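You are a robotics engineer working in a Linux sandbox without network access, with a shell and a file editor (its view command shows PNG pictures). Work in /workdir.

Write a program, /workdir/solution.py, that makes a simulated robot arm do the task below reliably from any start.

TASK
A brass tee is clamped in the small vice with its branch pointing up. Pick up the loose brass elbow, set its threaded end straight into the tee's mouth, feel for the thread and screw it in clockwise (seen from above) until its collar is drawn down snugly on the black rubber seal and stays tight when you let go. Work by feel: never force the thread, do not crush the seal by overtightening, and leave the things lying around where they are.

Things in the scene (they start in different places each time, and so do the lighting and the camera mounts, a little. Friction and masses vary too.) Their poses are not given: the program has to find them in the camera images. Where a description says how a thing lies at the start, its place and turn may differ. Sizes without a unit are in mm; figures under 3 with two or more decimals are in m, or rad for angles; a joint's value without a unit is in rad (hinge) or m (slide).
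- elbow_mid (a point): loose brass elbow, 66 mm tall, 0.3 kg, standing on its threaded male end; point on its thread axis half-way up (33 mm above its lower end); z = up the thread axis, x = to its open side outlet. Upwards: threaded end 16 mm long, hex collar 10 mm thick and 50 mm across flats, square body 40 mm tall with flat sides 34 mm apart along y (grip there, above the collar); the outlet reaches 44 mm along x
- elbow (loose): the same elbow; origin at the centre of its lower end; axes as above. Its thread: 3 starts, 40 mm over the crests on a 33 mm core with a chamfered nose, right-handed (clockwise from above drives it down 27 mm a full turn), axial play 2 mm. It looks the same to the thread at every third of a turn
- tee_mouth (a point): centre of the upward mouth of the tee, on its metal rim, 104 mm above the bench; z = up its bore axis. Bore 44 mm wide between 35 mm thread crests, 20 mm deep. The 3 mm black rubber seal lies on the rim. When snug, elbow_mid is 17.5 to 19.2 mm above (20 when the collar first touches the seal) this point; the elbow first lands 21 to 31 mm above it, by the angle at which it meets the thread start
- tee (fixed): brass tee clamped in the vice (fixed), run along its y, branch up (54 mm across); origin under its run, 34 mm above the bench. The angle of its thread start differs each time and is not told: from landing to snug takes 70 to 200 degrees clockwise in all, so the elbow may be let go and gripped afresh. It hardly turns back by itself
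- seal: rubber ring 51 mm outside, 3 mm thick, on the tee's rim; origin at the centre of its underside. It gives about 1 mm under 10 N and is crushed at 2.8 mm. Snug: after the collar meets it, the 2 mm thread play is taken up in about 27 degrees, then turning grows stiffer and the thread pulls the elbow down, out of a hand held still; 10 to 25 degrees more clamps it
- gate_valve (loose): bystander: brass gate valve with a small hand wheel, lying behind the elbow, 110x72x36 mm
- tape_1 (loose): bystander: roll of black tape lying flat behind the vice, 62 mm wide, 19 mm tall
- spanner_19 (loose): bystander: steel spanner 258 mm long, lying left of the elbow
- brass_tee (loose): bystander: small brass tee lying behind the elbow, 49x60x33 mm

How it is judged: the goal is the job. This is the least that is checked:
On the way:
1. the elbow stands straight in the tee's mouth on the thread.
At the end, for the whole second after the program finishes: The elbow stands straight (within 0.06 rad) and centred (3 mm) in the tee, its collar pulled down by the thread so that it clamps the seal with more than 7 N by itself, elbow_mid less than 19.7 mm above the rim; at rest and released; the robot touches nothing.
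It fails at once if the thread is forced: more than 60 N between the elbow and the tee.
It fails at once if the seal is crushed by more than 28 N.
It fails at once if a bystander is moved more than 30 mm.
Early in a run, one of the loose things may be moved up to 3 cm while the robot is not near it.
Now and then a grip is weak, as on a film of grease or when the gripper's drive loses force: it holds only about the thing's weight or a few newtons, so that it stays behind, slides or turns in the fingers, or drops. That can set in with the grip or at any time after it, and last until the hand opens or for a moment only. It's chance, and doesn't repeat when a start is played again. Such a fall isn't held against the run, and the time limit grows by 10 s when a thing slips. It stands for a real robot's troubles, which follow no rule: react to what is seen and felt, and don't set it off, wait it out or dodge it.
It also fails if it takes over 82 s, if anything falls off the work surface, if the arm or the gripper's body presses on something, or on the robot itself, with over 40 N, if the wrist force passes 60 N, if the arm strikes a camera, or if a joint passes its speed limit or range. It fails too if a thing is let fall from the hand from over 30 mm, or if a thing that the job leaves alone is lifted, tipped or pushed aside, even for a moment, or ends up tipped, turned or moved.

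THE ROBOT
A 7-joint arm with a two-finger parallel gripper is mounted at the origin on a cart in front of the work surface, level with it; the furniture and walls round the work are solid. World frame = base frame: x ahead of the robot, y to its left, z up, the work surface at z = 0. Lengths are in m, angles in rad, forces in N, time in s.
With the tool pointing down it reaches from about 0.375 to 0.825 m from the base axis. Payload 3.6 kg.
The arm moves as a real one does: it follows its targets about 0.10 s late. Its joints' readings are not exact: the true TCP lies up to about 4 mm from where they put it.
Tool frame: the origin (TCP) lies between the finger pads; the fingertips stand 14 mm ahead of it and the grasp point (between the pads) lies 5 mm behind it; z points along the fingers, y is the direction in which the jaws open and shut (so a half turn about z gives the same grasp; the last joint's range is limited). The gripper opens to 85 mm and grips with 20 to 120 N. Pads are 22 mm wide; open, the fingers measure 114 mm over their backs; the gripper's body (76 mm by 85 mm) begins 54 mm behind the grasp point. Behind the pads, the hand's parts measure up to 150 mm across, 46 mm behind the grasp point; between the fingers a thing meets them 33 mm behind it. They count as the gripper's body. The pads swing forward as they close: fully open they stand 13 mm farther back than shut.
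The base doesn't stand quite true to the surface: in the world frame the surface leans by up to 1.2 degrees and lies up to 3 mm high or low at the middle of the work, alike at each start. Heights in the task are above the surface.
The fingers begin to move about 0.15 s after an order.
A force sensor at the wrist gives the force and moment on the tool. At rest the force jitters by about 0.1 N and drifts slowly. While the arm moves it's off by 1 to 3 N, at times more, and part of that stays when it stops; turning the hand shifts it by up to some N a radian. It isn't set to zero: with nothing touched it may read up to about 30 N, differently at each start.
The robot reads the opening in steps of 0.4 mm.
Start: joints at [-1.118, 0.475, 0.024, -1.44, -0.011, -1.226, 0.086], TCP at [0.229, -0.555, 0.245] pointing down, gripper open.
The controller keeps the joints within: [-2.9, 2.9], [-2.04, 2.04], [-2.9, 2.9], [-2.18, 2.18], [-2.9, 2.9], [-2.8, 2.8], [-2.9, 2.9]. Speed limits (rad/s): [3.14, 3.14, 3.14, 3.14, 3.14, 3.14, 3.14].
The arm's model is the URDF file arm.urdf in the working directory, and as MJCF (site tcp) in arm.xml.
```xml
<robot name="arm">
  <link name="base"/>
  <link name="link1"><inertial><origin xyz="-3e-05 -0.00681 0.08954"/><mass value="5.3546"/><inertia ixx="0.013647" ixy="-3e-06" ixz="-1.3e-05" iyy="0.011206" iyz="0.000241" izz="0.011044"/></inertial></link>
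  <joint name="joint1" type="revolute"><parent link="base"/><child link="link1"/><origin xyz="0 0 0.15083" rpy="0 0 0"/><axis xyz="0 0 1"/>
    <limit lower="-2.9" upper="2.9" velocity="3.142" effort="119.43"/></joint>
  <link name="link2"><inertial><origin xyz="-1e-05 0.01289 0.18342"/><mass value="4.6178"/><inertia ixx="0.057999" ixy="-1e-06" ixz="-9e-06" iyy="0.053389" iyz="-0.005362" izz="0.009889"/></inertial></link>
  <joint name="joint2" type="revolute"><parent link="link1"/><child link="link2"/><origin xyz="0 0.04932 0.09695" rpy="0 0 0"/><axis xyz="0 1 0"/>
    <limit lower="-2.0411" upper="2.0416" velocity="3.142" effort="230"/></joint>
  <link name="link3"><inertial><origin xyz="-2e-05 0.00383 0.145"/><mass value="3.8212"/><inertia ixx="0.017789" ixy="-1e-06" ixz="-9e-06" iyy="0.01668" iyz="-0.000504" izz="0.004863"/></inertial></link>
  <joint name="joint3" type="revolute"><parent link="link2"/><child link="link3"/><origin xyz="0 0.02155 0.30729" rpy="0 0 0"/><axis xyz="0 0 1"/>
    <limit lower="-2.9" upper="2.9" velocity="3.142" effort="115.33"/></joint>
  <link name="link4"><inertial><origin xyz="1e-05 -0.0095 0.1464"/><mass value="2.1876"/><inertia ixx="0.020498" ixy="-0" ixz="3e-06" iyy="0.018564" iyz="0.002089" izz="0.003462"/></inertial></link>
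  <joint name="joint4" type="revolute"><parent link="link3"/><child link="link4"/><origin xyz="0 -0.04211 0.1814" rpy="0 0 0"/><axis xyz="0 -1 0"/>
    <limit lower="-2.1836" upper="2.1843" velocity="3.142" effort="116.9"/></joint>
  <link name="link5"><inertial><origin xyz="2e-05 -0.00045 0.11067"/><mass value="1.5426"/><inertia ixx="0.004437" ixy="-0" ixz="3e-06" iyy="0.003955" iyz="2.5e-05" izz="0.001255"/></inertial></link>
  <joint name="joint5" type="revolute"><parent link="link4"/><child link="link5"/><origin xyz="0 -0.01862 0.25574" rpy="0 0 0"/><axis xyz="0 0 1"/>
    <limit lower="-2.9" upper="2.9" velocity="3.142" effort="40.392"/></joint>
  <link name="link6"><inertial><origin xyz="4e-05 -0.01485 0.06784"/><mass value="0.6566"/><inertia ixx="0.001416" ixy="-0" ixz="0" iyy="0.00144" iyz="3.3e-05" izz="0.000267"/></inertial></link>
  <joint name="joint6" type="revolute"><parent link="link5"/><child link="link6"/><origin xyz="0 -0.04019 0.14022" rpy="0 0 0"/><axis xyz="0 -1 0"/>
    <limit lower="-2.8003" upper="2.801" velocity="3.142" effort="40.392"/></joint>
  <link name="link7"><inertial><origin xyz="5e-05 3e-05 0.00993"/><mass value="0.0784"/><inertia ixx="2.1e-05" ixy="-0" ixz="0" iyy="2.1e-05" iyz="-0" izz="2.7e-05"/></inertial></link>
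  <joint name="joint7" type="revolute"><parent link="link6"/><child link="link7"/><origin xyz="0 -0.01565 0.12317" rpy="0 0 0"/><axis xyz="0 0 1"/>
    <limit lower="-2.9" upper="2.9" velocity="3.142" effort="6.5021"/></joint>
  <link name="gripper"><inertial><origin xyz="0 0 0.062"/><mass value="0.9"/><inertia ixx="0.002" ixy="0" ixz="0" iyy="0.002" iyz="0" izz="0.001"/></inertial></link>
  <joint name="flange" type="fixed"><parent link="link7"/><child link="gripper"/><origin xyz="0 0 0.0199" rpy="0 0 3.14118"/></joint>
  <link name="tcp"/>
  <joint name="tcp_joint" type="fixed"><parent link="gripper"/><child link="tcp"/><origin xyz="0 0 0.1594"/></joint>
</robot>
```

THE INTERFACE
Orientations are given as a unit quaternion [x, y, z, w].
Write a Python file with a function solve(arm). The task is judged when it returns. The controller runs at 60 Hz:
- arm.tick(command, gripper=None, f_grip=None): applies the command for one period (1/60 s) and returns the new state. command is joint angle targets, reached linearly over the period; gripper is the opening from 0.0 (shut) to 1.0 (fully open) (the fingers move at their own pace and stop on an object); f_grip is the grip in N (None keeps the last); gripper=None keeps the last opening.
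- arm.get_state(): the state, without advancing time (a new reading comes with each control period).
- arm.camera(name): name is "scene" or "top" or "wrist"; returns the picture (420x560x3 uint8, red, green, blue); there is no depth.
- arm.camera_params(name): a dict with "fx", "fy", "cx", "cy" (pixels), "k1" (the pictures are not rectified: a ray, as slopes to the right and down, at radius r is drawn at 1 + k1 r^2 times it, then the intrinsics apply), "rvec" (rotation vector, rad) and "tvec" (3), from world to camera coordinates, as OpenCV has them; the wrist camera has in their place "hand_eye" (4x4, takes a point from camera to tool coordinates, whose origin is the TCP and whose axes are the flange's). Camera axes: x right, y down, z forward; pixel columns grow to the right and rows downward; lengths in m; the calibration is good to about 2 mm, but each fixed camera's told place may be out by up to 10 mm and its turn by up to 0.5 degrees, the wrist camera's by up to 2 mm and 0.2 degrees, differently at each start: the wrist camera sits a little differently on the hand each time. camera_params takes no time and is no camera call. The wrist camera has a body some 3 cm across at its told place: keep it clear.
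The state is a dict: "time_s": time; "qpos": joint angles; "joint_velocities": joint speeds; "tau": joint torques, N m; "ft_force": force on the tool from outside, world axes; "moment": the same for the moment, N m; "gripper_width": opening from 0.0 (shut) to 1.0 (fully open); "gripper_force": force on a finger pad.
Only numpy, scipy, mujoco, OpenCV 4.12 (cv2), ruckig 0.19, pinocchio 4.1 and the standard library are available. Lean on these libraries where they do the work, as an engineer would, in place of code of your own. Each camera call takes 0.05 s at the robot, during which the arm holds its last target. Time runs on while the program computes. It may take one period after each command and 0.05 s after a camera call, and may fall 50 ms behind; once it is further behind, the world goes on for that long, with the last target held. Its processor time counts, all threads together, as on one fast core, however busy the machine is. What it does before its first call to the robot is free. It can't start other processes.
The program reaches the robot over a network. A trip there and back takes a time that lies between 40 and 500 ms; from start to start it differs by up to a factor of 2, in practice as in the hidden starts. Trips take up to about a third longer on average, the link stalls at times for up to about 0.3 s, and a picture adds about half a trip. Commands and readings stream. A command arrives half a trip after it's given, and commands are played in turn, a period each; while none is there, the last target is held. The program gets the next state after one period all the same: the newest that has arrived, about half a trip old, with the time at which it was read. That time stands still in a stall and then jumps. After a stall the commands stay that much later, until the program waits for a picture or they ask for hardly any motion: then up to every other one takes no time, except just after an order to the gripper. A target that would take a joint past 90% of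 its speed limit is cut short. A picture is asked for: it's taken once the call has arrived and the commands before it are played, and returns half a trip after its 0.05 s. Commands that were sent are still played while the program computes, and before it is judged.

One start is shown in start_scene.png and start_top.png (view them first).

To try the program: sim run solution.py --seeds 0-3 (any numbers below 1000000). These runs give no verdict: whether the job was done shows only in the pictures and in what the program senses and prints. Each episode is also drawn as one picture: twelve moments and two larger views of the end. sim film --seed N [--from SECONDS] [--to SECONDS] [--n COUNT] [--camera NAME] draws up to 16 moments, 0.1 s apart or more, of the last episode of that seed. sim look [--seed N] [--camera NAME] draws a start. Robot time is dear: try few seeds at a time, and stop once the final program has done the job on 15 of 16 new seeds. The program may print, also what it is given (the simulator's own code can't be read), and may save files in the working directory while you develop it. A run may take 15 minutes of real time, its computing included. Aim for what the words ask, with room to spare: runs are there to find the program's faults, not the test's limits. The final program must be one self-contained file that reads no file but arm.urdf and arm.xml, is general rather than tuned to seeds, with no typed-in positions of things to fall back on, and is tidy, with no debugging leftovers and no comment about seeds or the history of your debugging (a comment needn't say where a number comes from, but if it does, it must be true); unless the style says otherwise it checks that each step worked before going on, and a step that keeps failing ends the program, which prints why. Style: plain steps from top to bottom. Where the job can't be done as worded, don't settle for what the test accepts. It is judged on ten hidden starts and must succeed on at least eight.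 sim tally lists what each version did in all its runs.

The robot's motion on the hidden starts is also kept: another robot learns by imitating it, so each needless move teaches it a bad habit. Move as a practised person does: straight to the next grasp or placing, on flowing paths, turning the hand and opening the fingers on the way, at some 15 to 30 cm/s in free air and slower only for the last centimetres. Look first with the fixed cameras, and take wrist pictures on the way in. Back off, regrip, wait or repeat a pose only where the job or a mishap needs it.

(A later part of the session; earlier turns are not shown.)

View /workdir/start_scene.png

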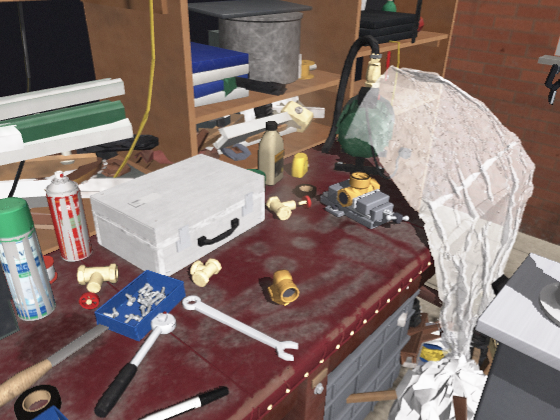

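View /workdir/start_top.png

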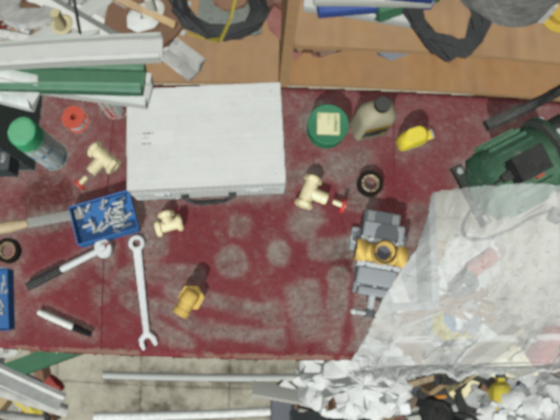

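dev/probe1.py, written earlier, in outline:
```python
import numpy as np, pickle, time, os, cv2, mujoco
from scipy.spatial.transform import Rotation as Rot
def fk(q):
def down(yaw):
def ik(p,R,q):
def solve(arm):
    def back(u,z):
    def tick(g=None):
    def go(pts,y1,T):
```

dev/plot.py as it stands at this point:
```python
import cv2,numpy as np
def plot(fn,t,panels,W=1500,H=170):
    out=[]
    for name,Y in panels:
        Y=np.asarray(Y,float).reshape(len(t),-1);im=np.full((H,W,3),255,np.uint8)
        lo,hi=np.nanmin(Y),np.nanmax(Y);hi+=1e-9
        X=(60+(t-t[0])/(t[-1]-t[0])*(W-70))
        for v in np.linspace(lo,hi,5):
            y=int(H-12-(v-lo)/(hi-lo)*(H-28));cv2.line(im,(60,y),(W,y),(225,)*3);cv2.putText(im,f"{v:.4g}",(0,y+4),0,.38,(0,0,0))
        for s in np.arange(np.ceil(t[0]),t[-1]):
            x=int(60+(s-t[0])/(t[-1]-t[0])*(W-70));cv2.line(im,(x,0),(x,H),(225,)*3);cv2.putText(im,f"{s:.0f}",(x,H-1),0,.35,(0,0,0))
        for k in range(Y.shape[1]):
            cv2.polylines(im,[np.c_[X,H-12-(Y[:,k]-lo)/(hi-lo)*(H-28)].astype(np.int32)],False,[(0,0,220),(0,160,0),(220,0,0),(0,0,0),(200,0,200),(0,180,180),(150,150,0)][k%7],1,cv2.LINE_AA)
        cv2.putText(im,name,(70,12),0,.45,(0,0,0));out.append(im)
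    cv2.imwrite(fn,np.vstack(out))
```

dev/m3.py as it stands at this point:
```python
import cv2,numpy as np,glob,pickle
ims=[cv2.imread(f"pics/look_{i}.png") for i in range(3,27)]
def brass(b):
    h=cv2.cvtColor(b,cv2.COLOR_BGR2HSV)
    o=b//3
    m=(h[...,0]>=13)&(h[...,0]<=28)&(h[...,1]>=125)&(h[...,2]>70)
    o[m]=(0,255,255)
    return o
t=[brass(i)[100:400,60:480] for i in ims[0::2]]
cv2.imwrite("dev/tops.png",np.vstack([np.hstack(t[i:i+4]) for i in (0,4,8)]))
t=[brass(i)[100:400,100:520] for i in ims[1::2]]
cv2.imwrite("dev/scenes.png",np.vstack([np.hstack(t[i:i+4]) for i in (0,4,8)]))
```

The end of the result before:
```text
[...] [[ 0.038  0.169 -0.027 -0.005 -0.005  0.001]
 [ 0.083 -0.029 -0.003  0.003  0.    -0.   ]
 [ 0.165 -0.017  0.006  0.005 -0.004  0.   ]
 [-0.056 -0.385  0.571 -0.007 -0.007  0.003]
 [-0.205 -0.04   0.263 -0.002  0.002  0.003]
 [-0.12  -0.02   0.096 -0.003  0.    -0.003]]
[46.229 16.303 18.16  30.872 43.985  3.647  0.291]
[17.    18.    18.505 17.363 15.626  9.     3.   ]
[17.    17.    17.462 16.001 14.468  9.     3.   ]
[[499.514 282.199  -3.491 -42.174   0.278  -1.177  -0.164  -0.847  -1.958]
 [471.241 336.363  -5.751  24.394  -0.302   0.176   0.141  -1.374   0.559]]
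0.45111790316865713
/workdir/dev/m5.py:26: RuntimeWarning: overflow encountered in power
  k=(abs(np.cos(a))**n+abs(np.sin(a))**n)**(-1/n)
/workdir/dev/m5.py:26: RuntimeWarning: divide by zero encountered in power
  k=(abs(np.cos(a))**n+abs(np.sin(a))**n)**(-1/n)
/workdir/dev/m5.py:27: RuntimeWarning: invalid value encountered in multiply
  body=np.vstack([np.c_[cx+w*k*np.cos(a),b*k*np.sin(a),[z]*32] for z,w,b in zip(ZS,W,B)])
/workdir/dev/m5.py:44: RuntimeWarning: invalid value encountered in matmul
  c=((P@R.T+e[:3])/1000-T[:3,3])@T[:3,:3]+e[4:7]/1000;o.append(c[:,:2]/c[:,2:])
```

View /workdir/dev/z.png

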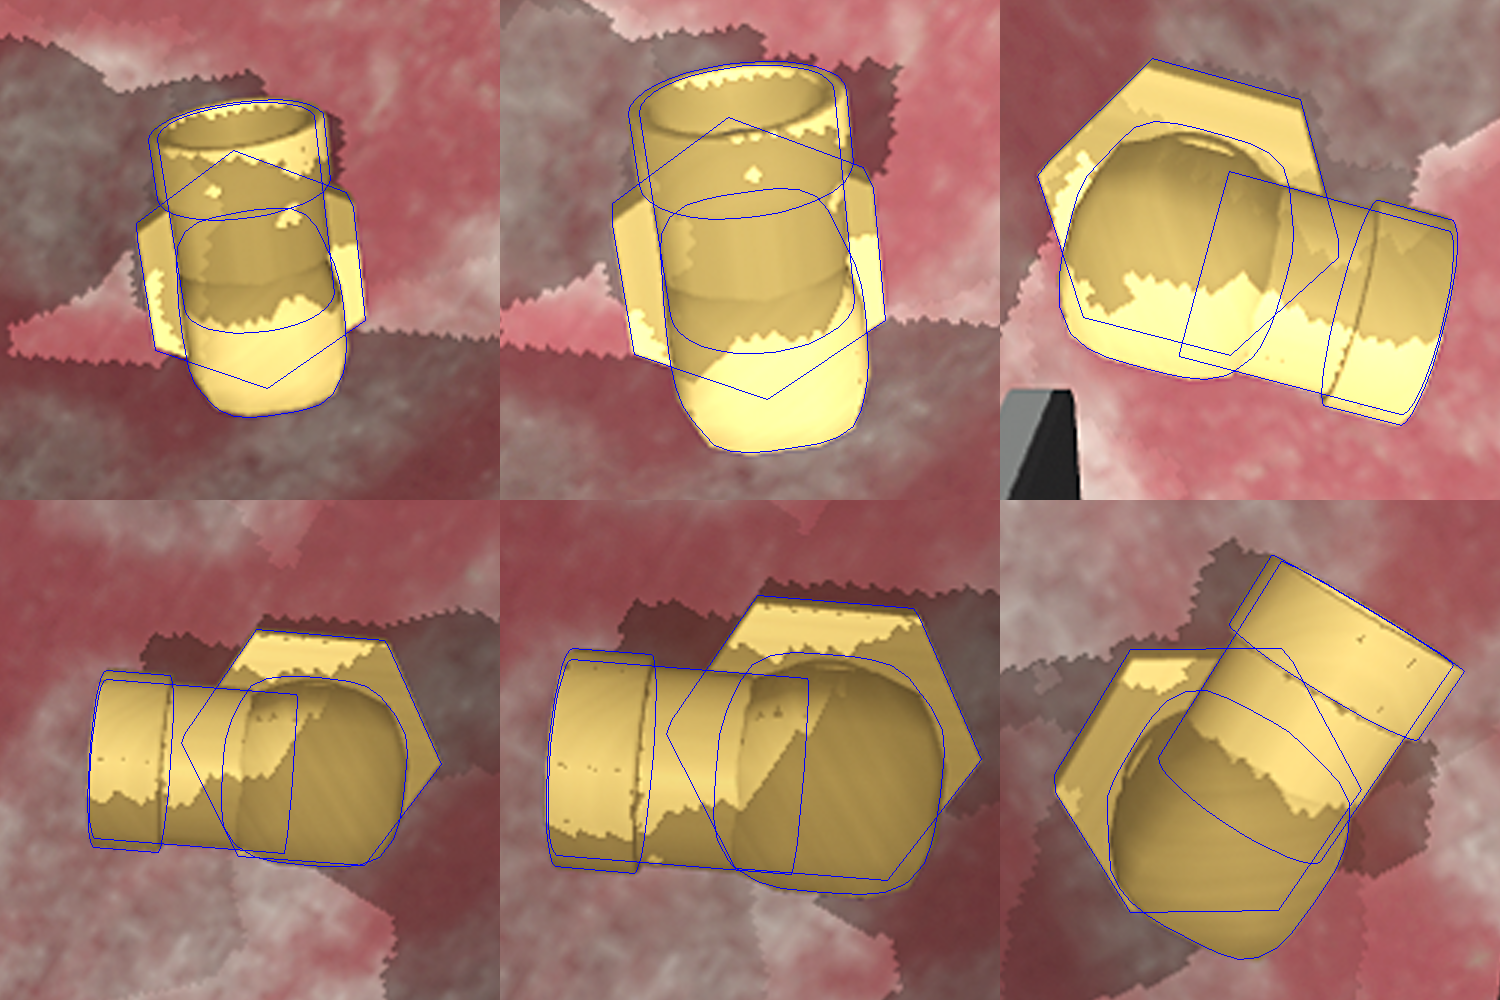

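```bash
cd /workdir; cat > solution.py <<'E'
"""Pick up the brass elbow and screw it into the tee until it clamps the seal."""
import os

import cv2
import mujoco
import numpy as np
import ruckig
from scipy.interpolate import BPoly
from scipy.ndimage import map_coordinates
from scipy.optimize import least_squares
from scipy.spatial.transform import Rotation

cv2.setNumThreads(1)

DT = 1 / 60
UP = np.array([0.0, 0.0, 1.0])

RIM_HEIGHT = 0.104
SEAL_THICKNESS = 0.003
SEAL_RADIUS = 0.024
COLLAR_BOTTOM = 0.016
BODY_WIDTH = 0.034
LEAD = 0.027 / (2 * np.pi)

STROKE = 0.085
OPENING = 0.062
GRIP_FORCE = 70.0
GRIP_HEIGHT = 0.044
LOOK_HEIGHT = 0.125
WOUND_BACK = -2.2


class Failure(Exception):
    """A step did not work."""


# ---------------------------------------------------------------- geometry

def frame(position, rotation=np.eye(3)):
    pose = np.eye(4)
    pose[:3, :3], pose[:3, 3] = rotation, position
    return pose


def transform(pose, points):
    return points @ pose[:3, :3].T + pose[:3, 3]


def rotation_of(vector):
    return cv2.Rodrigues(np.asarray(vector, float))[0]


def pointing_down(yaw):
    c, s = np.cos(yaw), np.sin(yaw)
    return np.array([[c, s, 0], [s, -c, 0], [0, 0, -1.0]])


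def yaw_of(pose):
    return np.arctan2(pose[1, 0], pose[0, 0])


def wrap(angle, period=2 * np.pi):
    return (angle + period / 2) % period - period / 2


def smoothstep(x):
    x = np.clip(x, 0, 1)
    return x * x * (3 - 2 * x)


# ------------------------------------------------------------------ vision

class Picture:
    """An image with its lens model and the camera's pose in the world."""

    def __init__(self, image, params, tool=None):
        self.image = image.astype(np.float32)
        self.tool = tool
        self.focal = np.array([params["fx"], params["fy"]])
        self.centre = np.array([params["cx"], params["cy"]])
        self.k1 = params["k1"]
        if tool is None:
            self.to_camera = frame(params["tvec"], rotation_of(params["rvec"]))
        else:
            self.to_camera = np.linalg.inv(tool @ params["hand_eye"])

    def slopes(self, points):
        local = transform(self.to_camera, points)
        return local[..., :2] / local[..., 2:]

    def pixels(self, points):
        slopes = self.slopes(points)
        return slopes * (1 + self.k1 * (slopes ** 2).sum(-1, keepdims=True)) * self.focal + self.centre

    def undistort(self, pixels):
        drawn = ((pixels - self.centre) / self.focal)[:, None]
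        return cv2.undistortPoints(drawn, np.eye(3), np.array([self.k1, 0, 0, 0]))[:, 0]

    def on_level(self, channel, xs, ys, height):
        """Resample an image channel on a horizontal grid; returns it with the grid's points."""
        points = np.stack(np.meshgrid(xs, ys, [height], indexing="ij"), -1)[:, :, 0]
        return cv2.remap(channel, self.pixels(points).astype(np.float32), None, cv2.INTER_LINEAR), points

    def brass(self):
        """0..1 for each pixel: deep yellow, unlike the red bench and the pale fittings."""
        red, green, blue = cv2.split(self.image)
        yellow = np.clip(((green - blue) / (green + 10) - 0.24) / 0.14, 0, 1)
        return yellow * np.clip((green / (red + 1) - 0.6) / 0.08, 0, 1) * (green > 40) * (red > 0.95 * green)


def elbow_parts():
    """The elbow's outward shape as convex point sets in its own frame."""
    turn = np.linspace(0, 2 * np.pi, 24, endpoint=False)
    c, s = np.cos(turn), np.sin(turn)

    def layer(x, y, z):
        return np.column_stack(np.broadcast_arrays(x, y, z))

    square = (abs(c) ** 3.6 + abs(s) ** 3.6) ** (-1 / 3.6)
    body = [(26, 17, 17), (40, 18, 17), (50, 18.5, 17.4), (56, 17.4, 16), (61, 15.6, 14.5), (64, 9, 9), (66, 3, 3)]
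    parts = [[layer(18 * c, 18 * s, z) for z in (2, 16)],
             [layer(28.87 * c[::4], 28.87 * s[::4], z) for z in (16, 26)],
             [layer(a * square * c, b * square * s, z) for z, a, b in body],
             [layer(x, 16.3 * c, 46.2 + 16.3 * s) for x in (5, 44)],
             [layer(x, 18.1 * c, 46.2 + 18.1 * s) for x in (31, 44)]]
    return [np.vstack(part) / 1000 for part in parts]


ELBOW = elbow_parts()
ELBOW_MID = np.array([0, 0, 0.033])
CELL = 0.003
BENCH_X, BENCH_Y = np.arange(0.27, 0.85, CELL), np.arange(-0.3, 0.72, CELL)


def elbow_from_above(x, y):
    return (np.hypot(x, y) < 0.026) | ((x > 0) & (x < 0.044) & (abs(y) < 0.018))


def tee_from_above(x, y):
    radius = np.hypot(x, y)
    return (((abs(x) < 0.021) & (abs(y) < 0.052)) | (radius < 0.027)) & (radius > 0.017)


def best_match(top, scene, shape, height, size, side_heights):
    """Find a brass shape in the top view where the scene view shows brass too: (score, point, yaw)."""
    plan, points = top.on_level(top.brass(), BENCH_X, BENCH_Y, height)
    side = scene.brass()
    support = np.mean([scene.on_level(side, BENCH_X, BENCH_Y, z)[0] for z in side_heights], 0)
    support = cv2.dilate(cv2.blur(support, (7, 7)), np.ones((11, 11)))
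    n = int(size / CELL)
    x, y = np.mgrid[-n:n + 1, -n:n + 1] * CELL
    best = (0.0, None, None)
    for yaw in np.arange(0, 2 * np.pi, np.pi / 12):
        c, s = np.cos(yaw), np.sin(yaw)
        inside = shape(c * x + s * y, c * y - s * x).astype(np.float32)
        score = cv2.filter2D(plan, -1, (2 * inside - (np.hypot(x, y) < size)).astype(np.float32) / inside.sum(),
                             borderType=cv2.BORDER_CONSTANT) * support
        cell = np.unravel_index(score.argmax(), score.shape)
        if score[cell] > best[0]:
            best = (score[cell], points[cell], yaw)
    return best


def survey(top, scene):
    """Rough pose of the elbow and place of the tee's mouth from the fixed cameras."""
    elbow_score, elbow, yaw = best_match(top, scene, elbow_from_above, 0.04, 0.055, (0.025, 0.045))
    tee_score, tee, _ = best_match(top, scene, tee_from_above, 0.085, 0.06, (0.075, 0.095))
    print("survey", elbow_score, elbow, yaw, tee_score, tee)
    return frame([*elbow[:2], 0], rotation_of(yaw * UP)), np.array([*tee[:2], RIM_HEIGHT])


def brass_outline(picture, near, reach):
    """Slopes of the brass outlines around a point, without those made by the black fingers."""
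    radius = reach * picture.focal[0] / transform(picture.to_camera, near)[2]
    size = picture.image.shape[1::-1]
    low = np.clip(picture.pixels(near) - radius, 0, np.subtract(size, 20)).astype(int)
    high = np.clip(picture.pixels(near) + radius, 20, size).astype(int)
    window = np.s_[low[1]:high[1], low[0]:high[0]]
    patch = picture.image[window]
    yellow = cv2.resize(0.85 * patch[..., 1] - patch[..., 2], None, fx=3, fy=3) > 23
    dark = cv2.dilate((patch.max(2) < 55).astype(np.uint8), np.ones((5, 5)))
    dark[[0, -1]], dark[:, [0, -1]] = 1, 1
    brass = picture.brass()[window]
    outlines = []
    for contour in cv2.findContours(yellow.astype(np.uint8), cv2.RETR_EXTERNAL, cv2.CHAIN_APPROX_NONE)[0]:
        if len(contour) < 200:
            continue
        inside = cv2.fillPoly(np.zeros(brass.shape, np.uint8), [contour // 3], 1) > 0
        points = contour[::6, 0]
        points = points[dark[points[:, 1] // 3, points[:, 0] // 3] == 0]
        if brass[inside].mean() > 0.5 and len(points) > 10:
            outlines.append(picture.undistort((points + 0.5) / 3 - 0.5 + low))
    return outlines


def outline_error(picture, pose, outline):
    """Signed distance in pixels from each outline point to the silhouette of the elbow at a pose."""
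    distances = []
    for part in ELBOW:
        slopes = picture.slopes(transform(pose, part))
        hull = slopes[cv2.convexHull(slopes.astype(np.float32), returnPoints=False)[:, 0]]
        normals = (np.roll(hull, -1, 0) - hull)[:, ::-1] * (1, -1)
        normals /= np.linalg.norm(normals, axis=1, keepdims=True) + 1e-12
        distances.append((outline @ normals.T - (normals * hull).sum(1)).max(1))
    return np.min(distances, 0) * picture.focal[0]


def fit_elbow(picture, outline, guess, spread, tolerance, start=None):
    """Fit the elbow's pose to an outline; spread is how far it may shift (m) and turn (rad) in its own axes."""
    def pose_of(x):
        step = x * spread
        turn = rotation_of(step[3:])
        return guess @ frame(step[:3] + GRIP_HEIGHT * (UP - turn @ UP), turn)

    def residuals(x):
        return np.r_[outline_error(picture, pose_of(x), outline), 2 * x]

    fit = least_squares(residuals, np.zeros(6), loss="cauchy", f_scale=tolerance, max_nfev=15, ftol=1e-3)
    return pose_of(fit.x), np.abs(fit.fun[:-6])


def find_standing_elbow(picture, guess):
    """Pose of the elbow standing on the bench in a wrist picture."""
    middle = transform(guess, np.array([0.008, 0, 0.04]))
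    outlines = brass_outline(picture, middle, 0.1)
    if not outlines:
        raise Failure("the wrist camera does not show the elbow")
    outline = min(outlines, key=lambda o: np.linalg.norm(o.mean(0) - picture.slopes(middle)))
    depth = transform(picture.to_camera, middle)[2]
    shift = transform(np.linalg.inv(picture.to_camera), np.r_[outline.mean(0), 1] * depth) - middle
    guess = frame([*shift[:2], 0]) @ guess
    pose, _ = fit_elbow(picture, outline[::3], guess, [0.03, 0.03, 0.004, 0.001, 0.001, 1.0], 10.0)
    pose, errors = fit_elbow(picture, outline, pose, [0.01, 0.01, 0.005, 0.002, 0.002, 0.2], 1.0)
    print("standing", pose[:3, 3], yaw_of(pose), np.mean(errors < 1.5), np.median(errors))
    if np.mean(errors < 1.5) < 0.7:
        raise Failure("the outline in the wrist picture is not that of a standing elbow")
    return pose


def find_held_elbow(picture, in_hand, spread):
    """Pose of the held elbow in the tool frame."""
    guess = picture.tool @ in_hand
    outlines = brass_outline(picture, transform(guess, ELBOW_MID), 0.065)
    if not outlines:
        raise Failure("the wrist camera does not show the elbow")
    outline = np.vstack(outlines)
    outline = outline[outline_error(picture, guess, outline) < 15]
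    pose, _ = fit_elbow(picture, outline[::2], guess, spread, 4.0)
    pose, errors = fit_elbow(picture, outline, pose, spread, 0.8)
    in_hand = np.linalg.inv(picture.tool) @ pose
    print("held", in_hand[:3, 3], in_hand[:3, 2], len(errors), np.mean(errors < 1.5), np.median(errors))
    return in_hand


def find_mouth(picture, guess):
    """Centre of the tee's rim, from the black seal ring in a wrist picture."""
    cell, lift = 0.001, SEAL_THICKNESS / 2 * UP
    red = cv2.GaussianBlur(picture.image[..., 0], (0, 0), 0.6)
    around = cv2.morphologyEx(red, cv2.MORPH_CLOSE, cv2.getStructuringElement(cv2.MORPH_ELLIPSE, (13, 13)))
    dark_line = (around - red) / (around + 30)
    span = np.arange(-0.07, 0.07, cell)
    plan, points = picture.on_level(dark_line, guess[0] + span, guess[1] + span, guess[2] + lift[2])
    radius = np.hypot(*np.mgrid[-27:28, -27:28]) * cell
    ring = (abs(radius - SEAL_RADIUS) < 0.0012).astype(np.float32)
    score = cv2.filter2D(plan, -1, ring / ring.sum(), borderType=cv2.BORDER_CONSTANT)
    centre = points[np.unravel_index(score.argmax(), score.shape)]

    turn = np.linspace(0, 2 * np.pi, 96, endpoint=False)
    spokes = np.column_stack([np.cos(turn), np.sin(turn), 0 * turn])
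    radii = SEAL_RADIUS + np.linspace(-0.004, 0.004, 41)
    eye = np.linalg.inv(picture.to_camera)[:3, 3]
    for _ in range(2):
        pixels = picture.pixels(centre + spokes[:, None] * radii[:, None])
        profile = map_coordinates(red, [pixels[..., 1], pixels[..., 0]], order=1)
        floor = profile[:, 10:-10].min(1, keepdims=True)
        wall = np.minimum(profile[:, :20].max(1), profile[:, 21:].max(1))[:, None]
        seen = (wall > 1.3 * floor + 10)[:, 0]
        weight = np.clip(0.6 - (profile - floor) / (wall - floor + 1e-6), 0, 0.3)[seen]
        if seen.sum() < 30:
            raise Failure("the wrist camera does not show the tee's seal")
        rays = centre + spokes[seen] * (weight @ radii / weight.sum(1))[:, None] - eye

        def residuals(c):
            hits = eye + rays * ((c[2] - eye[2]) / rays[:, 2:])
            return (np.linalg.norm(hits - c, axis=1) - SEAL_RADIUS) * 1000

        fit = least_squares(residuals, centre, loss="cauchy", f_scale=0.2, x_scale=0.001)
        centre = fit.x
    print("mouth", centre - lift, score.max(), seen.sum(), np.sum(abs(fit.fun) < 0.4), np.median(abs(fit.fun)))
    if np.sum(abs(fit.fun) < 0.4) < 30:
        raise Failure("the dark line in the wrist picture is not the tee's seal")
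    return centre - lift


# ------------------------------------------------------------------- robot

class Robot:
    """Commands the downward-pointing hand by place and yaw, and reads its sensors."""

    def __init__(self, arm):
        folder = os.path.dirname(os.path.abspath(__file__))
        self.model = mujoco.MjModel.from_xml_path(os.path.join(folder, "arm.xml"))
        self.data = mujoco.MjData(self.model)
        self.arm = arm
        self.state = arm.get_state()
        self.joints = np.array(self.state["qpos"])
        self.tool = self.forward(self.joints)
        self.point, self.yaw = self.tool[:3, 3].copy(), yaw_of(self.tool)
        self.opening = 1.0
        self.fresh = True
        self.free_readings = []
        self.bias = np.zeros((3, 6))

    def forward(self, joints):
        self.data.qpos[:] = joints
        mujoco.mj_kinematics(self.model, self.data)
        return frame(self.data.site_xpos[0], self.data.site_xmat[0].reshape(3, 3))

    def inverse(self, goal):
        """Joint angles for a tool pose, next to the last ones; the third joint keeps its angle."""
        joints, jacobian, used = self.joints.copy(), np.zeros((6, 7)), [0, 1, 3, 4, 5, 6]
        for _ in range(10):
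            pose = self.forward(joints)
            error = np.r_[goal[:3, 3] - pose[:3, 3], Rotation.from_matrix(goal[:3, :3] @ pose[:3, :3].T).as_rotvec()]
            if np.abs(error).max() < 1e-6 and np.all(np.abs(joints) < self.model.jnt_range[:, 1] - 0.02):
                return joints
            mujoco.mj_comPos(self.model, self.data)
            mujoco.mj_jacSite(self.model, self.data, jacobian[:3], jacobian[3:], 0)
            joints[used] += np.linalg.solve(jacobian[:, used], error)
        raise Failure("the arm cannot reach the next pose")

    def yaw_for(self, point, last_joint):
        """The hand's yaw over a point when the last joint stands at the given angle."""
        return np.arctan2(point[1], point[0]) + 0.1 - last_joint

    def step(self):
        self.joints = self.inverse(frame(self.point, pointing_down(self.yaw)))
        self.read(self.arm.tick(self.joints, self.opening, GRIP_FORCE))

    def read(self, state):
        self.fresh = state["time_s"] > self.state["time_s"]
        self.state = state
        self.tool = self.forward(state["qpos"])

    @property
    def width(self):
        return self.state["gripper_width"] * STROKE

    @property
    def raw_wrench(self):
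        return np.r_[self.state["ft_force"], self.state["moment"]]

    @property
    def wrench(self):
        """Force and moment on the hand, less the sensor's offset at this yaw."""
        return self.raw_wrench - np.r_[1, self.tool[:2, 0]] @ self.bias

    def move(self, points, yaw=None, speed=0.3, turn_span=(0.0, 1.0), watch=None):
        """Follow the Bezier curve with these control points, turning over a share of its length."""
        curve = BPoly(np.vstack([self.point, *points])[:, None], [0, 1])
        shares = np.linspace(0, 1, 200)
        lengths = np.r_[0, np.cumsum(np.linalg.norm(np.diff(curve(shares), axis=0), axis=1))]
        length, first_yaw = lengths[-1], self.yaw
        turn = 0.0 if yaw is None else yaw - first_yaw
        turning = length * (turn_span[1] - turn_span[0])
        plan, timing = ruckig.InputParameter(1), ruckig.Trajectory(1)
        plan.target_position = [length]
        plan.max_velocity = [min(speed, 1.5 * turning / (abs(turn) + 1e-6))]
        plan.max_acceleration, plan.max_jerk = [0.7], [3.0]
        ruckig.Ruckig(1).calculate(plan, timing)
        for time in np.arange(DT, timing.duration + DT, DT):
            done = timing.at_time(min(time, timing.duration))[0][0]
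            self.point = curve(np.interp(done, lengths, shares))
            self.yaw = first_yaw + turn * smoothstep((done - length * turn_span[0]) / turning)
            self.step()
            if watch:
                watch()

    def settle(self):
        """Wait until the arm has caught up with its target."""
        for _ in range(90):
            self.step()
            if (self.fresh and np.abs(self.state["qpos"] - self.joints).max() < 0.002
                    and np.abs(self.state["joint_velocities"]).max() < 0.012):
                return

    def look(self, camera):
        image = self.arm.camera(camera)
        self.read(self.arm.get_state())
        return Picture(image, self.arm.camera_params(camera), self.tool if camera == "wrist" else None)

    def note_free(self, loaded):
        self.free_readings.append(np.r_[1, self.tool[:2, 0], loaded, self.raw_wrench])

    def zero_sensor(self):
        """Fit the offset's sine wave over yaw to the free-air readings, and null the present reading."""
        readings = np.array(self.free_readings)
        self.bias = np.linalg.lstsq(readings[:, :4], readings[:, 4:], rcond=None)[0]
        print("bias", self.bias.round(2))
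        self.bias = self.bias[:3]
        rest = []
        for _ in range(6):
            self.step()
            rest.append(self.wrench)
        self.bias[0] += np.mean(rest, 0)
        print("rest", np.mean(rest, 0))

    def set_fingers(self, width):
        """Order an opening and wait until the fingers have stopped."""
        self.opening = width / STROKE
        widths = []
        for _ in range(120):
            self.step()
            if self.fresh:
                widths.append(self.width)
            if len(widths) > 20 and np.ptp(widths[-6:]) < 0.0005:
                return


# -------------------------------------------------------------------- steps

def solve(arm):
    robot = Robot(arm)
    elbow, mouth = survey(robot.look("top"), robot.look("scene"))

    middle = robot.yaw_for(elbow[:3, 3], WOUND_BACK / 2)
    yaw = middle + wrap(yaw_of(elbow) - middle, np.pi)
    above = elbow[:3, 3] + LOOK_HEIGHT * UP
    robot.opening = OPENING / STROKE
    robot.move([robot.point + [0.03, 0.05, 0.22], [0.45, -0.3, 0.45], above + [0, -0.15, 0.33], above], yaw,
               watch=lambda: robot.note_free(0))
    robot.settle()
    elbow = find_standing_elbow(robot.look("wrist"), elbow)
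    grip = transform(elbow, GRIP_HEIGHT * UP)
    robot.move([grip + 0.06 * UP, grip + 0.05 * UP, grip], yaw + wrap(yaw_of(elbow) - yaw, np.pi), speed=0.15,
               turn_span=(0, 0.6))
    robot.set_fingers(0.0)
    print("width", robot.width, robot.state["gripper_force"], robot.state["time_s"])
    picture = robot.look("wrist")
    in_hand = find_held_elbow(picture, np.linalg.inv(picture.tool) @ elbow, [0.003, 0.003, 0.001, 0.002, 0.002, 0.02])

    yaw = robot.yaw_for(mouth, WOUND_BACK)
    side = pointing_down(yaw)[:, 1]
    view = mouth + 0.07 * side * np.sign(side @ (grip - mouth)) + (0.028 + GRIP_HEIGHT) * UP
    corner = np.r_[grip[:2], view[2] + 0.015]
    robot.move([corner, corner, view], yaw, turn_span=(0.15, 1), watch=lambda: robot.note_free(1))
    robot.settle()
    picture = robot.look("wrist")
    find_held_elbow(picture, in_hand, [0.003, 0.001, 0.003, 0.002, 0.05, 0.005])
    mouth = find_mouth(picture, mouth)
    robot.zero_sensor()

    offset = in_hand[:3, 3]
    entry = mouth + 0.004 * UP - pointing_down(yaw) @ offset
    corner = np.r_[entry[:2], robot.point[2]]
    robot.move([corner, corner, entry], speed=0.15)
    tip = entry + pointing_down(yaw) @ offset
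    felt = np.zeros(6)

    def feel(sink, turn):
        nonlocal felt
        if robot.fresh:
            felt += 0.3 * (robot.wrench - felt)
            side_force = np.linalg.norm(felt[:2])
            tip[:2] += felt[:2] * max(0, 1 - 1.0 / (side_force + 1e-9)) * 0.00015 * DT
            tip[2] -= sink * DT
            robot.yaw -= turn * DT
            robot.point = tip - pointing_down(robot.yaw) @ offset
        robot.step()
        if np.linalg.norm(felt[:3]) > 35 or abs(felt[5]) > 1.2 or robot.joints[6] > 2.6 or tip[2] < mouth[2] - 0.02:
            raise Failure(f"too much {felt}")

    def report(name):
        print(name, round(robot.state["time_s"], 2), "mid", round((transform(robot.tool, offset)[2] - mouth[2]) * 1000 + 33, 2),
              "turn", round(np.degrees(yaw - robot.yaw), 1), felt.round(2), ((tip - mouth)[:2] * 1000).round(2), robot.width)

    try:
        while felt[2] < 4:
            feel(0.005, 0)
        report("landed")
        for _ in range(30):
            feel(0, 0)
        report("landed")
        while felt[2] > 1:
            feel(0, 0.35)
        report("free")
        for _ in range(15):
            feel(0, 0.35)
        while felt[2] < 9:
            feel(0.4 * LEAD, 0.4)
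        report("pressed")
        while felt[2] > 1:
            feel(0, 0.3)
        report("tight")
        for _ in range(30):
            feel(0, 0)
        report("tight")
    except Failure as failure:
        print(failure)
    robot.set_fingers(OPENING)
    robot.look("wrist")
    robot.move([robot.point + 0.07 * UP], speed=0.2)
    robot.settle()
    robot.look("wrist")
E
cat > dev/rec.py <<'E'
import sys,pickle,time,os,traceback,numpy as np
sys.path.insert(0,"/workdir");sys.dont_write_bytecode=True
import solution
class W:
    def __init__(s,a): s.a=a;s.log=[];s.pics=[]
    def tick(s,q,gripper=None,f_grip=None):
        st=s.a.tick(q,gripper,f_grip);s.log.append((np.array(q),gripper,st));return st
    def get_state(s): return s.a.get_state()
    def camera_params(s,n): return s.a.camera_params(n)
    def camera(s,n):
        im=s.a.camera(n);s.pics.append((n,im,s.a.camera_params(n),s.a.get_state()));return im
def solve(arm,W=W):
    np.set_printoptions(precision=4,suppress=True,linewidth=150)
    w=W(arm)
    try: solution.solve(w)
    except Exception: print(traceback.format_exc())
    tag="%04d"%(abs(w.pics[0][2]["tvec"][0]*1e6)%10000)+"_%d"%(time.time()%100000)
    print("tag",tag);pickle.dump((w.log,w.pics),open(f"/workdir/data/r_{tag}.pkl","wb"))
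E
cat > dev/t1.py <<'E'
import sys,pickle,glob,time;sys.path[:0]=[".","dev"]
from solution import *
from probe1 import fk
np.set_printoptions(precision=4,suppress=True,linewidth=150)
for f in sorted(glob.glob("data/p1*")):
    d=pickle.load(open(f,"rb"));t=time.time()
    e,m=survey(Picture(d["top"],d["top_p"]),Picture(d["scene"],d["scene_p"]));print(time.time()-t)
    for i,(im,s) in enumerate(d["pics"]):
        p,R=fk(s["qpos"]);P=Picture(im,d["wp"],frame(p,R));t=time.time()
        find_mouth(P,m) if i<3 else find_standing_elbow(P,e);print(time.time()-t)
for i in range(3,27,2):
    rd=lambda i:cv2.imread(f"pics/look_{i}.png")[...,::-1]
    survey(Picture(rd(i),d["top_p"]),Picture(rd(i+1),d["scene_p"]))
E
OMP_NUM_THREADS=1 python dev/t1.py
```

```text
survey 0.85292244 [0.525 0.273 0.04 ] 5.497787143782138 0.6966686 [0.489 0.078 0.085]
0.9989778995513916
mouth [0.4901 0.0764 0.0989] 0.5872479 96 94 0.128668471204154
0.03560137748718262
mouth [0.4906 0.0765 0.0987] 0.59314024 96 91 0.11473932649944465
0.02871990203857422
mouth [0.4895 0.0758 0.1008] 0.589369 96 79 0.1546393597653805
0.02808856964111328
standing [ 0.4998  0.2814 -0.0038] -0.8460423219311134 1.0 0.22885736946003804
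0.0724494457244873
standing [ 0.4995  0.2821 -0.0037] -0.8458612421913301 0.994475138121547 0.2963996722501948
0.06354355812072754
standing [ 0.4998  0.2833 -0.0049] -0.8481284135096565 1.0 0.2324668042557307
0.0747520923614502
survey 0.8692536 [0.447 0.348 0.04 ] 0.5235987755982988 0.7590451 [0.471 0.129 0.085]
1.0170176029205322
mouth [0.4774 0.1256 0.1028] 0.47241685 96 62 0.21040308831682744
0.037157297134399414
mouth [0.4762 0.124  0.0986] 0.4711871 96 86 0.12848708168651524
0.028545856475830078
mouth [0.4769 0.1262 0.0969] 0.45519912 96 94 0.10000550333066904
0.028850793838500977
standing [ 0.4715  0.3369 -0.0058] 0.4859879752363907 1.0 0.24324612363325143
0.06660079956054688
standing [ 0.4713  0.3373 -0.0052] 0.4879241573827905 1.0 0.16934879503000475
0.0679168701171875
standing [ 0.4709  0.3367 -0.0064] 0.4928522700016875 1.0 0.29641870430910944
0.06955838203430176
survey 0.86841834 [0.447 0.348 0.04 ] 0.5235987755982988 0.7606613 [0.471 0.129 0.085]
survey 0.8760966 [0.54  0.264 0.04 ] 5.497787143782138 0.48099318 [0.501 0.078 0.085]
survey 0.74667424 [ 0.825 -0.111  0.04 ] 4.974188368183839 0.6522401 [0.66  0.042 0.085]
survey 0.57397985 [0.525 0.294 0.04 ] 0.5235987755982988 0.23880245 [0.483 0.042 0.085]
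survey 0.840496 [0.42  0.441 0.04 ] 1.5707963267948966 0.685801 [0.66  0.051 0.085]
survey 0.53516036 [0.495 0.396 0.04 ] 4.45058959258554 0.33499008 [0.585 0.159 0.085]
survey 0.8585732 [0.486 0.384 0.04 ] 1.308996938995747 0.67183566 [0.615 0.075 0.085]
survey 0.87332034 [0.483 0.225 0.04 ] 1.832595714594046 0.405013 [ 0.459 -0.021  0.085]
survey 0.87731826 [0.531 0.303 0.04 ] 6.021385919380436 0.6814918 [0.534 0.183 0.085]
survey 0.8579388 [0.645 0.333 0.04 ] 4.71238898038469 0.7205328 [0.633 0.021 0.085]
survey 0.8824538 [0.495 0.354 0.04 ] 5.759586531581287 0.68932337 [0.483 0.105 0.085]
survey 0.85457313 [0.501 0.234 0.04 ] 0.2617993877991494 0.6283551 [ 0.54  -0.015  0.085]
```

```bash
cd /workdir; cat > dev/t2.py <<'E'
import sys,pickle,glob,time;sys.path[:0]=[".","dev"]
from solution import *
from probe1 import fk
out=[]
for f,m in zip(sorted(glob.glob("data/p1*")),([.49,.0764,.099],[.4765,.125,.099])):
    d=pickle.load(open(f,"rb"))
    for i,(im,s) in enumerate(d["pics"][:3]):
        p,R=fk(s["qpos"]);P=Picture(im,d["wp"],frame(p,R));c=find_mouth(P,np.array(m))+.0015*UP
        turn=np.linspace(0,2*np.pi,1400)+np.arctan2(R[1,0],R[0,0]);sp=np.c_[np.cos(turn),np.sin(turn),0*turn];r=np.linspace(.017,.031,141)
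        o=cv2.remap(im[...,::-1].copy(),P.pixels(c+sp[None]*r[:,None,None]).astype(np.float32),None,cv2.INTER_LINEAR)
        o[[50,70,85],::4]=(255,0,0);out+=[o,np.zeros((6,1400,3),np.uint8)]
cv2.imwrite("dev/z.png",np.vstack(out))
E
python dev/t2.py
```

View /workdir/dev/z.png

```text
mouth [0.49008649 0.07636384 0.09889272] 0.64958555 96 96 0.13575016390139116
mouth [0.49059158 0.07638296 0.09851749] 0.6467804 96 91 0.121823831274126
mouth [0.48955592 0.07597196 0.10041177] 0.6482167 96 79 0.14834004413239765
mouth [0.4766495  0.12539367 0.10109527] 0.5240752 96 70 0.19897690103026777
mouth [0.47620286 0.12388431 0.09840401] 0.51520646 96 87 0.12185128689211518
mouth [0.47684929 0.12623121 0.09682422] 0.5095828 96 94 0.10150592990598901
```

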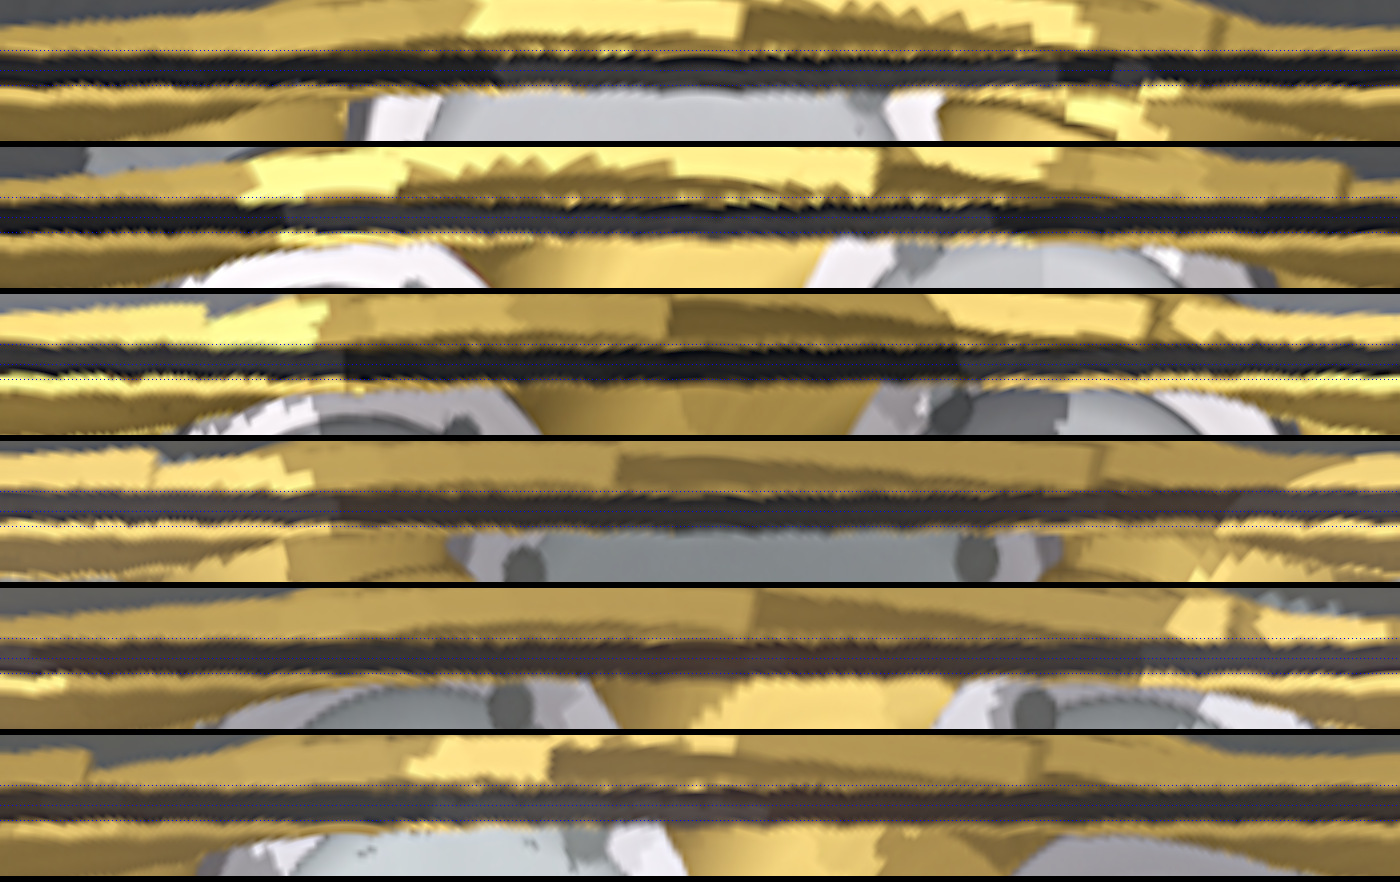

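```bash
cd /workdir; python - <<'E'
s=open("solution.py").read()
a=s.index("    radii = SEAL_RADIUS + np.linspace");b=s.index("        def residuals(c):")
s=s[:a]+'''    offsets = np.linspace(0, 0.003, 31)
    eye = np.linalg.inv(picture.to_camera)[:3, 3]
    for _ in range(2):
        edges, seen = [], True
        for radii in (SEAL_RADIUS - offsets, SEAL_RADIUS + offsets):
            pixels = picture.pixels(centre + spokes[:, None] * radii[:, None])
            profile = map_coordinates(red, [pixels[..., 1], pixels[..., 0]], order=1)
            rise = np.diff(profile)
            weight = np.maximum(rise - 0.5 * rise.max(1, keepdims=True), 1e-9)
            edges.append(weight @ (radii[1:] + radii[:-1]) / 2 / weight.sum(1))
            seen = seen & (profile.max(1) > 1.2 * profile.min(1) + 10)
        if seen.sum() < 30:
            raise Failure("the wrist camera does not show the tee's seal")
        rays = (centre + spokes * np.mean(edges, 0)[:, None] - eye)[seen]

'''+s[b:]
s=s.replace("CELL = 0.003","CELL = 0.004").replace("(7, 7)), np.ones((11, 11)))","(5, 5)), np.ones((9, 9)))\n    support *= np.linalg.norm(points[..., :2], axis=-1) < REACH")
s=s.replace("WOUND_BACK = -2.2","WOUND_BACK = -2.2\nREACH = 0.79")
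s=s.replace('''        score = cv2.filter2D(plan, -1, (2 * inside - (np.hypot(x, y) < size)).astype(np.float32) / inside.sum(),
                             borderType=cv2.BORDER_CONSTANT) * support
''','''        template = (2 * inside - (np.hypot(x, y) < size)) / inside.sum()
        score = cv2.matchTemplate(plan, template, cv2.TM_CCORR) * support
''').replace("    x, y = np.mgrid[-n:n + 1","    plan = np.pad(plan, n)\n    x, y = np.mgrid[-n:n + 1")
s=s.replace('''    guess = frame([*shift[:2], 0]) @ guess
    pose, _ = fit_elbow(picture, outline[::3], guess, [0.03, 0.03, 0.004, 0.001, 0.001, 1.0], 10.0)
''','''    middle += shift
    starts = [frame([*middle[:2], guess[2, 3]], rotation_of(yaw * UP)) @ frame([-0.008, 0, 0])
              for yaw in np.arange(0, 2 * np.pi, np.pi / 12)]
    starts.sort(key=lambda start: np.abs(outline_error(picture, start, outline[::3])).mean())
    fits = [fit_elbow(picture, outline[::3], start, [0.03, 0.03, 0.004, 0.001, 0.001, 1.0], 10.0)
            for start in starts[:4]]
    pose, _ = min(fits, key=lambda fit: fit[1].mean())
''')
open("solution.py","w").write(s)
E
OMP_NUM_THREADS=1 python dev/t1.py; OMP_NUM_THREADS=1 python -m cProfile -s tottime dev/t1.py | grep -A12 tottime
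```

```text
survey 0.8749036 [0.526 0.272 0.04 ] 5.497787143782138 0.68476003 [0.49  0.076 0.085]
0.06790328025817871
mouth [0.4902 0.0764 0.0995] 0.5872479 96 92 0.1050368638066887
0.01788926124572754
mouth [0.4906 0.0766 0.0995] 0.59314024 96 93 0.11754207683075703
0.016415834426879883
mouth [0.4898 0.077  0.0985] 0.589369 96 91 0.12493384796636794
0.017697572708129883
standing [ 0.4998  0.2814 -0.0038] -0.8460425647579989 1.0 0.22884101048775068
0.1072392463684082
standing [ 0.4995  0.2821 -0.0037] -0.8458611375390136 0.994475138121547 0.29639995217964954
0.11408805847167969
standing [ 0.4998  0.2833 -0.0049] -0.8481284970151899 1.0 0.23246208368270904
0.11429214477539062
survey 0.854897 [0.45  0.348 0.04 ] 0.5235987755982988 0.7176664 [0.47  0.132 0.085]
0.046201467514038086
mouth [0.4753 0.1252 0.0982] 0.47241685 96 94 0.13335437792605548
0.017777204513549805
mouth [0.4763 0.1239 0.0986] 0.4711871 96 93 0.09541327972797074
0.018323421478271484
mouth [0.4768 0.1262 0.0971] 0.45519912 96 96 0.08231717556690145
0.01795363426208496
standing [ 0.4715  0.3369 -0.0058] 0.48598793701314036 1.0 0.24325005345151063
0.10680294036865234
standing [ 0.4713  0.3373 -0.0052] 0.4879241236090132 1.0 0.16934797881401417
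0.10848402976989746
standing [ 0.4709  0.3367 -0.0064] 0.4928522692458848 1.0 0.29641957637285676
0.10908675193786621
survey 0.85490245 [0.45  0.348 0.04 ] 0.5235987755982988 0.71785814 [0.47  0.132 0.085]
survey 0.8753893 [0.538 0.268 0.04 ] 5.497787143782138 0.481402 [0.498 0.076 0.085]
survey 0.72567946 [0.426 0.224 0.04 ] 5.497787143782138 0.61259943 [0.658 0.04  0.085]
survey 0.59999233 [0.526 0.292 0.04 ] 0.5235987755982988 0.23222692 [0.482 0.044 0.085]
survey 0.7781477 [0.418 0.44  0.04 ] 1.5707963267948966 0.63262576 [0.658 0.052 0.085]
survey 0.5588442 [0.498 0.396 0.04 ] 4.45058959258554 0.32299468 [0.586 0.16  0.085]
survey 0.87008595 [0.486 0.384 0.04 ] 1.308996938995747 0.6133448 [0.614 0.072 0.085]
survey 0.8676567 [0.486 0.224 0.04 ] 1.832595714594046 0.3976649 [ 0.458 -0.02   0.085]
survey 0.8811134 [0.53  0.304 0.04 ] 6.021385919380436 0.6835857 [0.534 0.184 0.085]
survey 0.8618338 [0.642 0.332 0.04 ] 4.71238898038469 0.66155386 [0.634 0.02  0.085]
survey 0.88262504 [0.494 0.356 0.04 ] 5.759586531581287 0.6720146 [0.482 0.104 0.085]
survey 0.8456332 [0.502 0.236 0.04 ] 0.2617993877991494 0.55378556 [ 0.538 -0.016  0.085]
   ncalls  tottime  percall  cumtime  percall filename:lineno(function)
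      672    0.372    0.001    0.372    0.001 {matchTemplate}
       24    0.213    0.009    0.213    0.009 {imread}
    26002    0.179    0.000    0.179    0.000 {method 'reduce' of 'numpy.ufunc' objects}
     1344    0.161    0.000    0.591    0.000 solution.py:199(outline_error)
    13596    0.106    0.000    0.106    0.000 solution.py:46(transform)
     6720    0.106    0.000    0.106    0.000 {convexHull}
       62    0.100    0.002    0.187    0.003 solution.py:105(brass)
     6720    0.088    0.000    0.126    0.000 numeric.py:1219(roll)
       62    0.074    0.001    0.074    0.001 {split}
      126    0.073    0.001    0.225    0.002 solution.py:92(pixels)
     9977    0.067    0.000    0.067    0.000 {method 'astype' of 'numpy.ndarray' objects}
       28    0.062    0.002    0.978    0.035 solution.py:145(best_match)
```

```bash
cd /workdir; sim run dev/rec.py --seeds 4-5
cat > dev/show.py <<'E'
import sys,pickle,glob,time;sys.path[:0]=[".","dev"]
from solution import *
from probe1 import fk
from plot import plot
log,pics=pickle.load(open(sorted(glob.glob(f"data/r_*{sys.argv[1]}*"))[-1],"rb"))
t=np.array([s["time_s"] for q,g,s in log]);W=np.array([np.r_[s["ft_force"],s["moment"]] for q,g,s in log])
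P=[fk(s["qpos"]) for q,g,s in log];C=[fk(q) for q,g,s in log]
p=np.array([a[0] for a in P]);c=np.array([a[0] for a in C]);A=np.array([np.r_[1,a[1][:2,0]] for a in P])
w=np.array([s["gripper_width"]*85 for q,g,s in log]);wr=[x for x in pics if x[0]=="wrist"]
t0=float(sys.argv[2]);t1=float(sys.argv[3]) if len(sys.argv)>3 else 999
tv=[x[3]["time_s"] for x in wr if x[3]["gripper_width"]<.5 and fk(x[3]["qpos"])[0][2]>.12];tv=tv[0] if tv else t[-1]
free=(t<tv)&(p[:,2]>.07);X=np.c_[A,w<40];b=np.linalg.lstsq(X[free],W[free],rcond=None)[0];W=W-np.c_[A,0*w+1]@b
m=(t>=t0)&(t<=t1);e=np.where(m)[0][len(np.where(m)[0])//2]
plot("dev/f.png",t[m],[("Fxy",W[m,:2]),("Fz",W[m,2]),("Mxy",W[m,3:5]),("Mz,-tau7",np.c_[W[m,5],[s["tau"][6] for q,g,s in log if t0<=s["time_s"]<=t1]]),("z meas,cmd",np.c_[p[m,2],c[m,2]]*1000),("xy",np.c_[p[m,:2]-p[e,:2],c[m,:2]-p[e,:2]]*1000),("q7",np.degrees([[s["qpos"][6],q[6]] for q,g,s in log])[m]),("width,gf",np.c_[w,[s["gripper_force"] for q,g,s in log]][m])],H=150)
T=[x[1][...,::-1] for x in wr];T+=[T[0]*0]*(-len(T)%3)
cv2.imwrite("dev/w.png",np.vstack([np.hstack(T[i:i+3]) for i in range(0,len(T),3)]))
E
```

```text
seed 4: ran (25.17 s, 0.15 s of it while the program computed)
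  peaks (forces smoothed over 0.04 s; joint_speed as a share of its limit): {'wrist_N': 10.5, 'joint_speed': 0.82}
  printed:
    survey 0.854897 [0.45  0.348 0.04 ] 0.5235987755982988 0.7176664 [0.47  0.132 0.085]
    standing [ 0.4707  0.3372 -0.0065] 0.49579713360776473 1.0 0.19492153648526123
    width 0.0333072599531616 69.95249390602112 7.0333
    held [-0.0001 -0.0002  0.0428] [ 0.001   0.0011 -1.    ] 252 0.8134920634920635 0.279435182915661
    held [-0.0003 -0.0002  0.043 ] [ 0.0064  0.0013 -1.    ] 246 0.8089430894308943 0.2626281149603939
    mouth [0.4768 0.1232 0.0996] 0.52367043 96 89 0.08659250345174549
    bias [[-11.53   1.36  -6.13   0.06   0.38   0.04]
     [  1.14  -4.08   1.57  -0.12  -0.1   -0.09]
     [  3.47   1.11  -1.07   0.1   -0.07  -0.09]
     [  0.5   -0.38  -0.04  -0.11  -0.08  -0.01]]
    rest [ 0.6797 -0.7214  0.5898 -0.101  -0.0974 -0.01  ]
    landed 11.9 mid 32.41 turn 0.0 [-0.25  0.7   4.38  0.07  0.04 -0.  ] [0. 0.] 0.0333072599531616
    landed 12.4 mid 32.18 turn 0.0 [-0.82  0.8  10.42 -0.03  0.18 -0.01] [-0.  0.] 0.0333072599531616
    free 13.78 mid 31.05 turn 27.7 [-0.43  0.41  0.95  0.07  0.01  0.01] [-0.01  0.02] 0.0333072599531616
    pressed 21.95 mid 19.1 turn 214.2 [-3.31  0.39  9.42 -1.38  0.62  0.94] [-0.52  0.28] 0.0333072599531616
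    too much [-2.425   1.5649 10.094  -1.3141  0.7219  1.2293]
    tag 7213_16860
seed 5: ran (21.68 s, 0.07 s of it while the program computed)
  peaks (forces smoothed over 0.04 s; joint_speed as a share of its limit): {'wrist_N': 12.06, 'joint_speed': 0.27}
  printed:
    survey 0.8749036 [0.526 0.272 0.04 ] 5.497787143782138 0.68476003 [0.49  0.076 0.085]
    standing [ 0.4987  0.284  -0.0044] -0.8363075388227863 1.0 0.2312253416109089
    width 0.03295292740046839 70.52320003509521 6.9417
    held [ 0.0001 -0.0001  0.0438] [-0.0007  0.0034 -1.    ] 149 0.825503355704698 0.26202762039349003
    held [-0.0001 -0.      0.0443] [-0.0034  0.0037 -1.    ] 136 0.8970588235294118 0.26221251395826284
    mouth [0.4898 0.0765 0.1008] 0.60531235 96 92 0.11405205851913562
    bias [[  3.9  -17.74  -2.85  -1.12  -0.24   0.09]
     [ -2.99  -0.48   0.85  -0.08   0.13   0.29]
     [  0.25  -3.74   0.62  -0.12  -0.08   0.68]
     [  0.32  -0.13  -1.11   0.03   0.02   0.01]]
    rest [-0.2648 -0.4305 -2.3543  0.0036  0.0144  0.0055]
    landed 12.66 mid 25.29 turn 0.0 [-0.89  0.05  4.44 -0.02  0.27 -0.01] [0. 0.] 0.03295292740046839
    landed 13.16 mid 25.15 turn 0.0 [-3.29  0.39 13.97 -0.06  0.89 -0.05] [-0.14  0.02] 0.03295292740046839
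    free 14.24 mid 24.07 turn 21.7 [-0.15  1.64  0.84  0.15  0.    0.01] [-0.23  0.05] 0.03295292740046839
    pressed 18.41 mid 19.0 turn 116.5 [-1.63  0.29  9.03 -0.97 -0.02  0.96] [-0.27  0.21] 0.03295292740046839
    too much [-0.7105 -1.1224  9.5743 -1.2793 -0.0783  1.2432]
    tag 4063_16859
seed 4 drawn, picture: /workdir/pics/film_8_4.png
seed 5 drawn, picture: /workdir/pics/film_8_5.png
2 run
```

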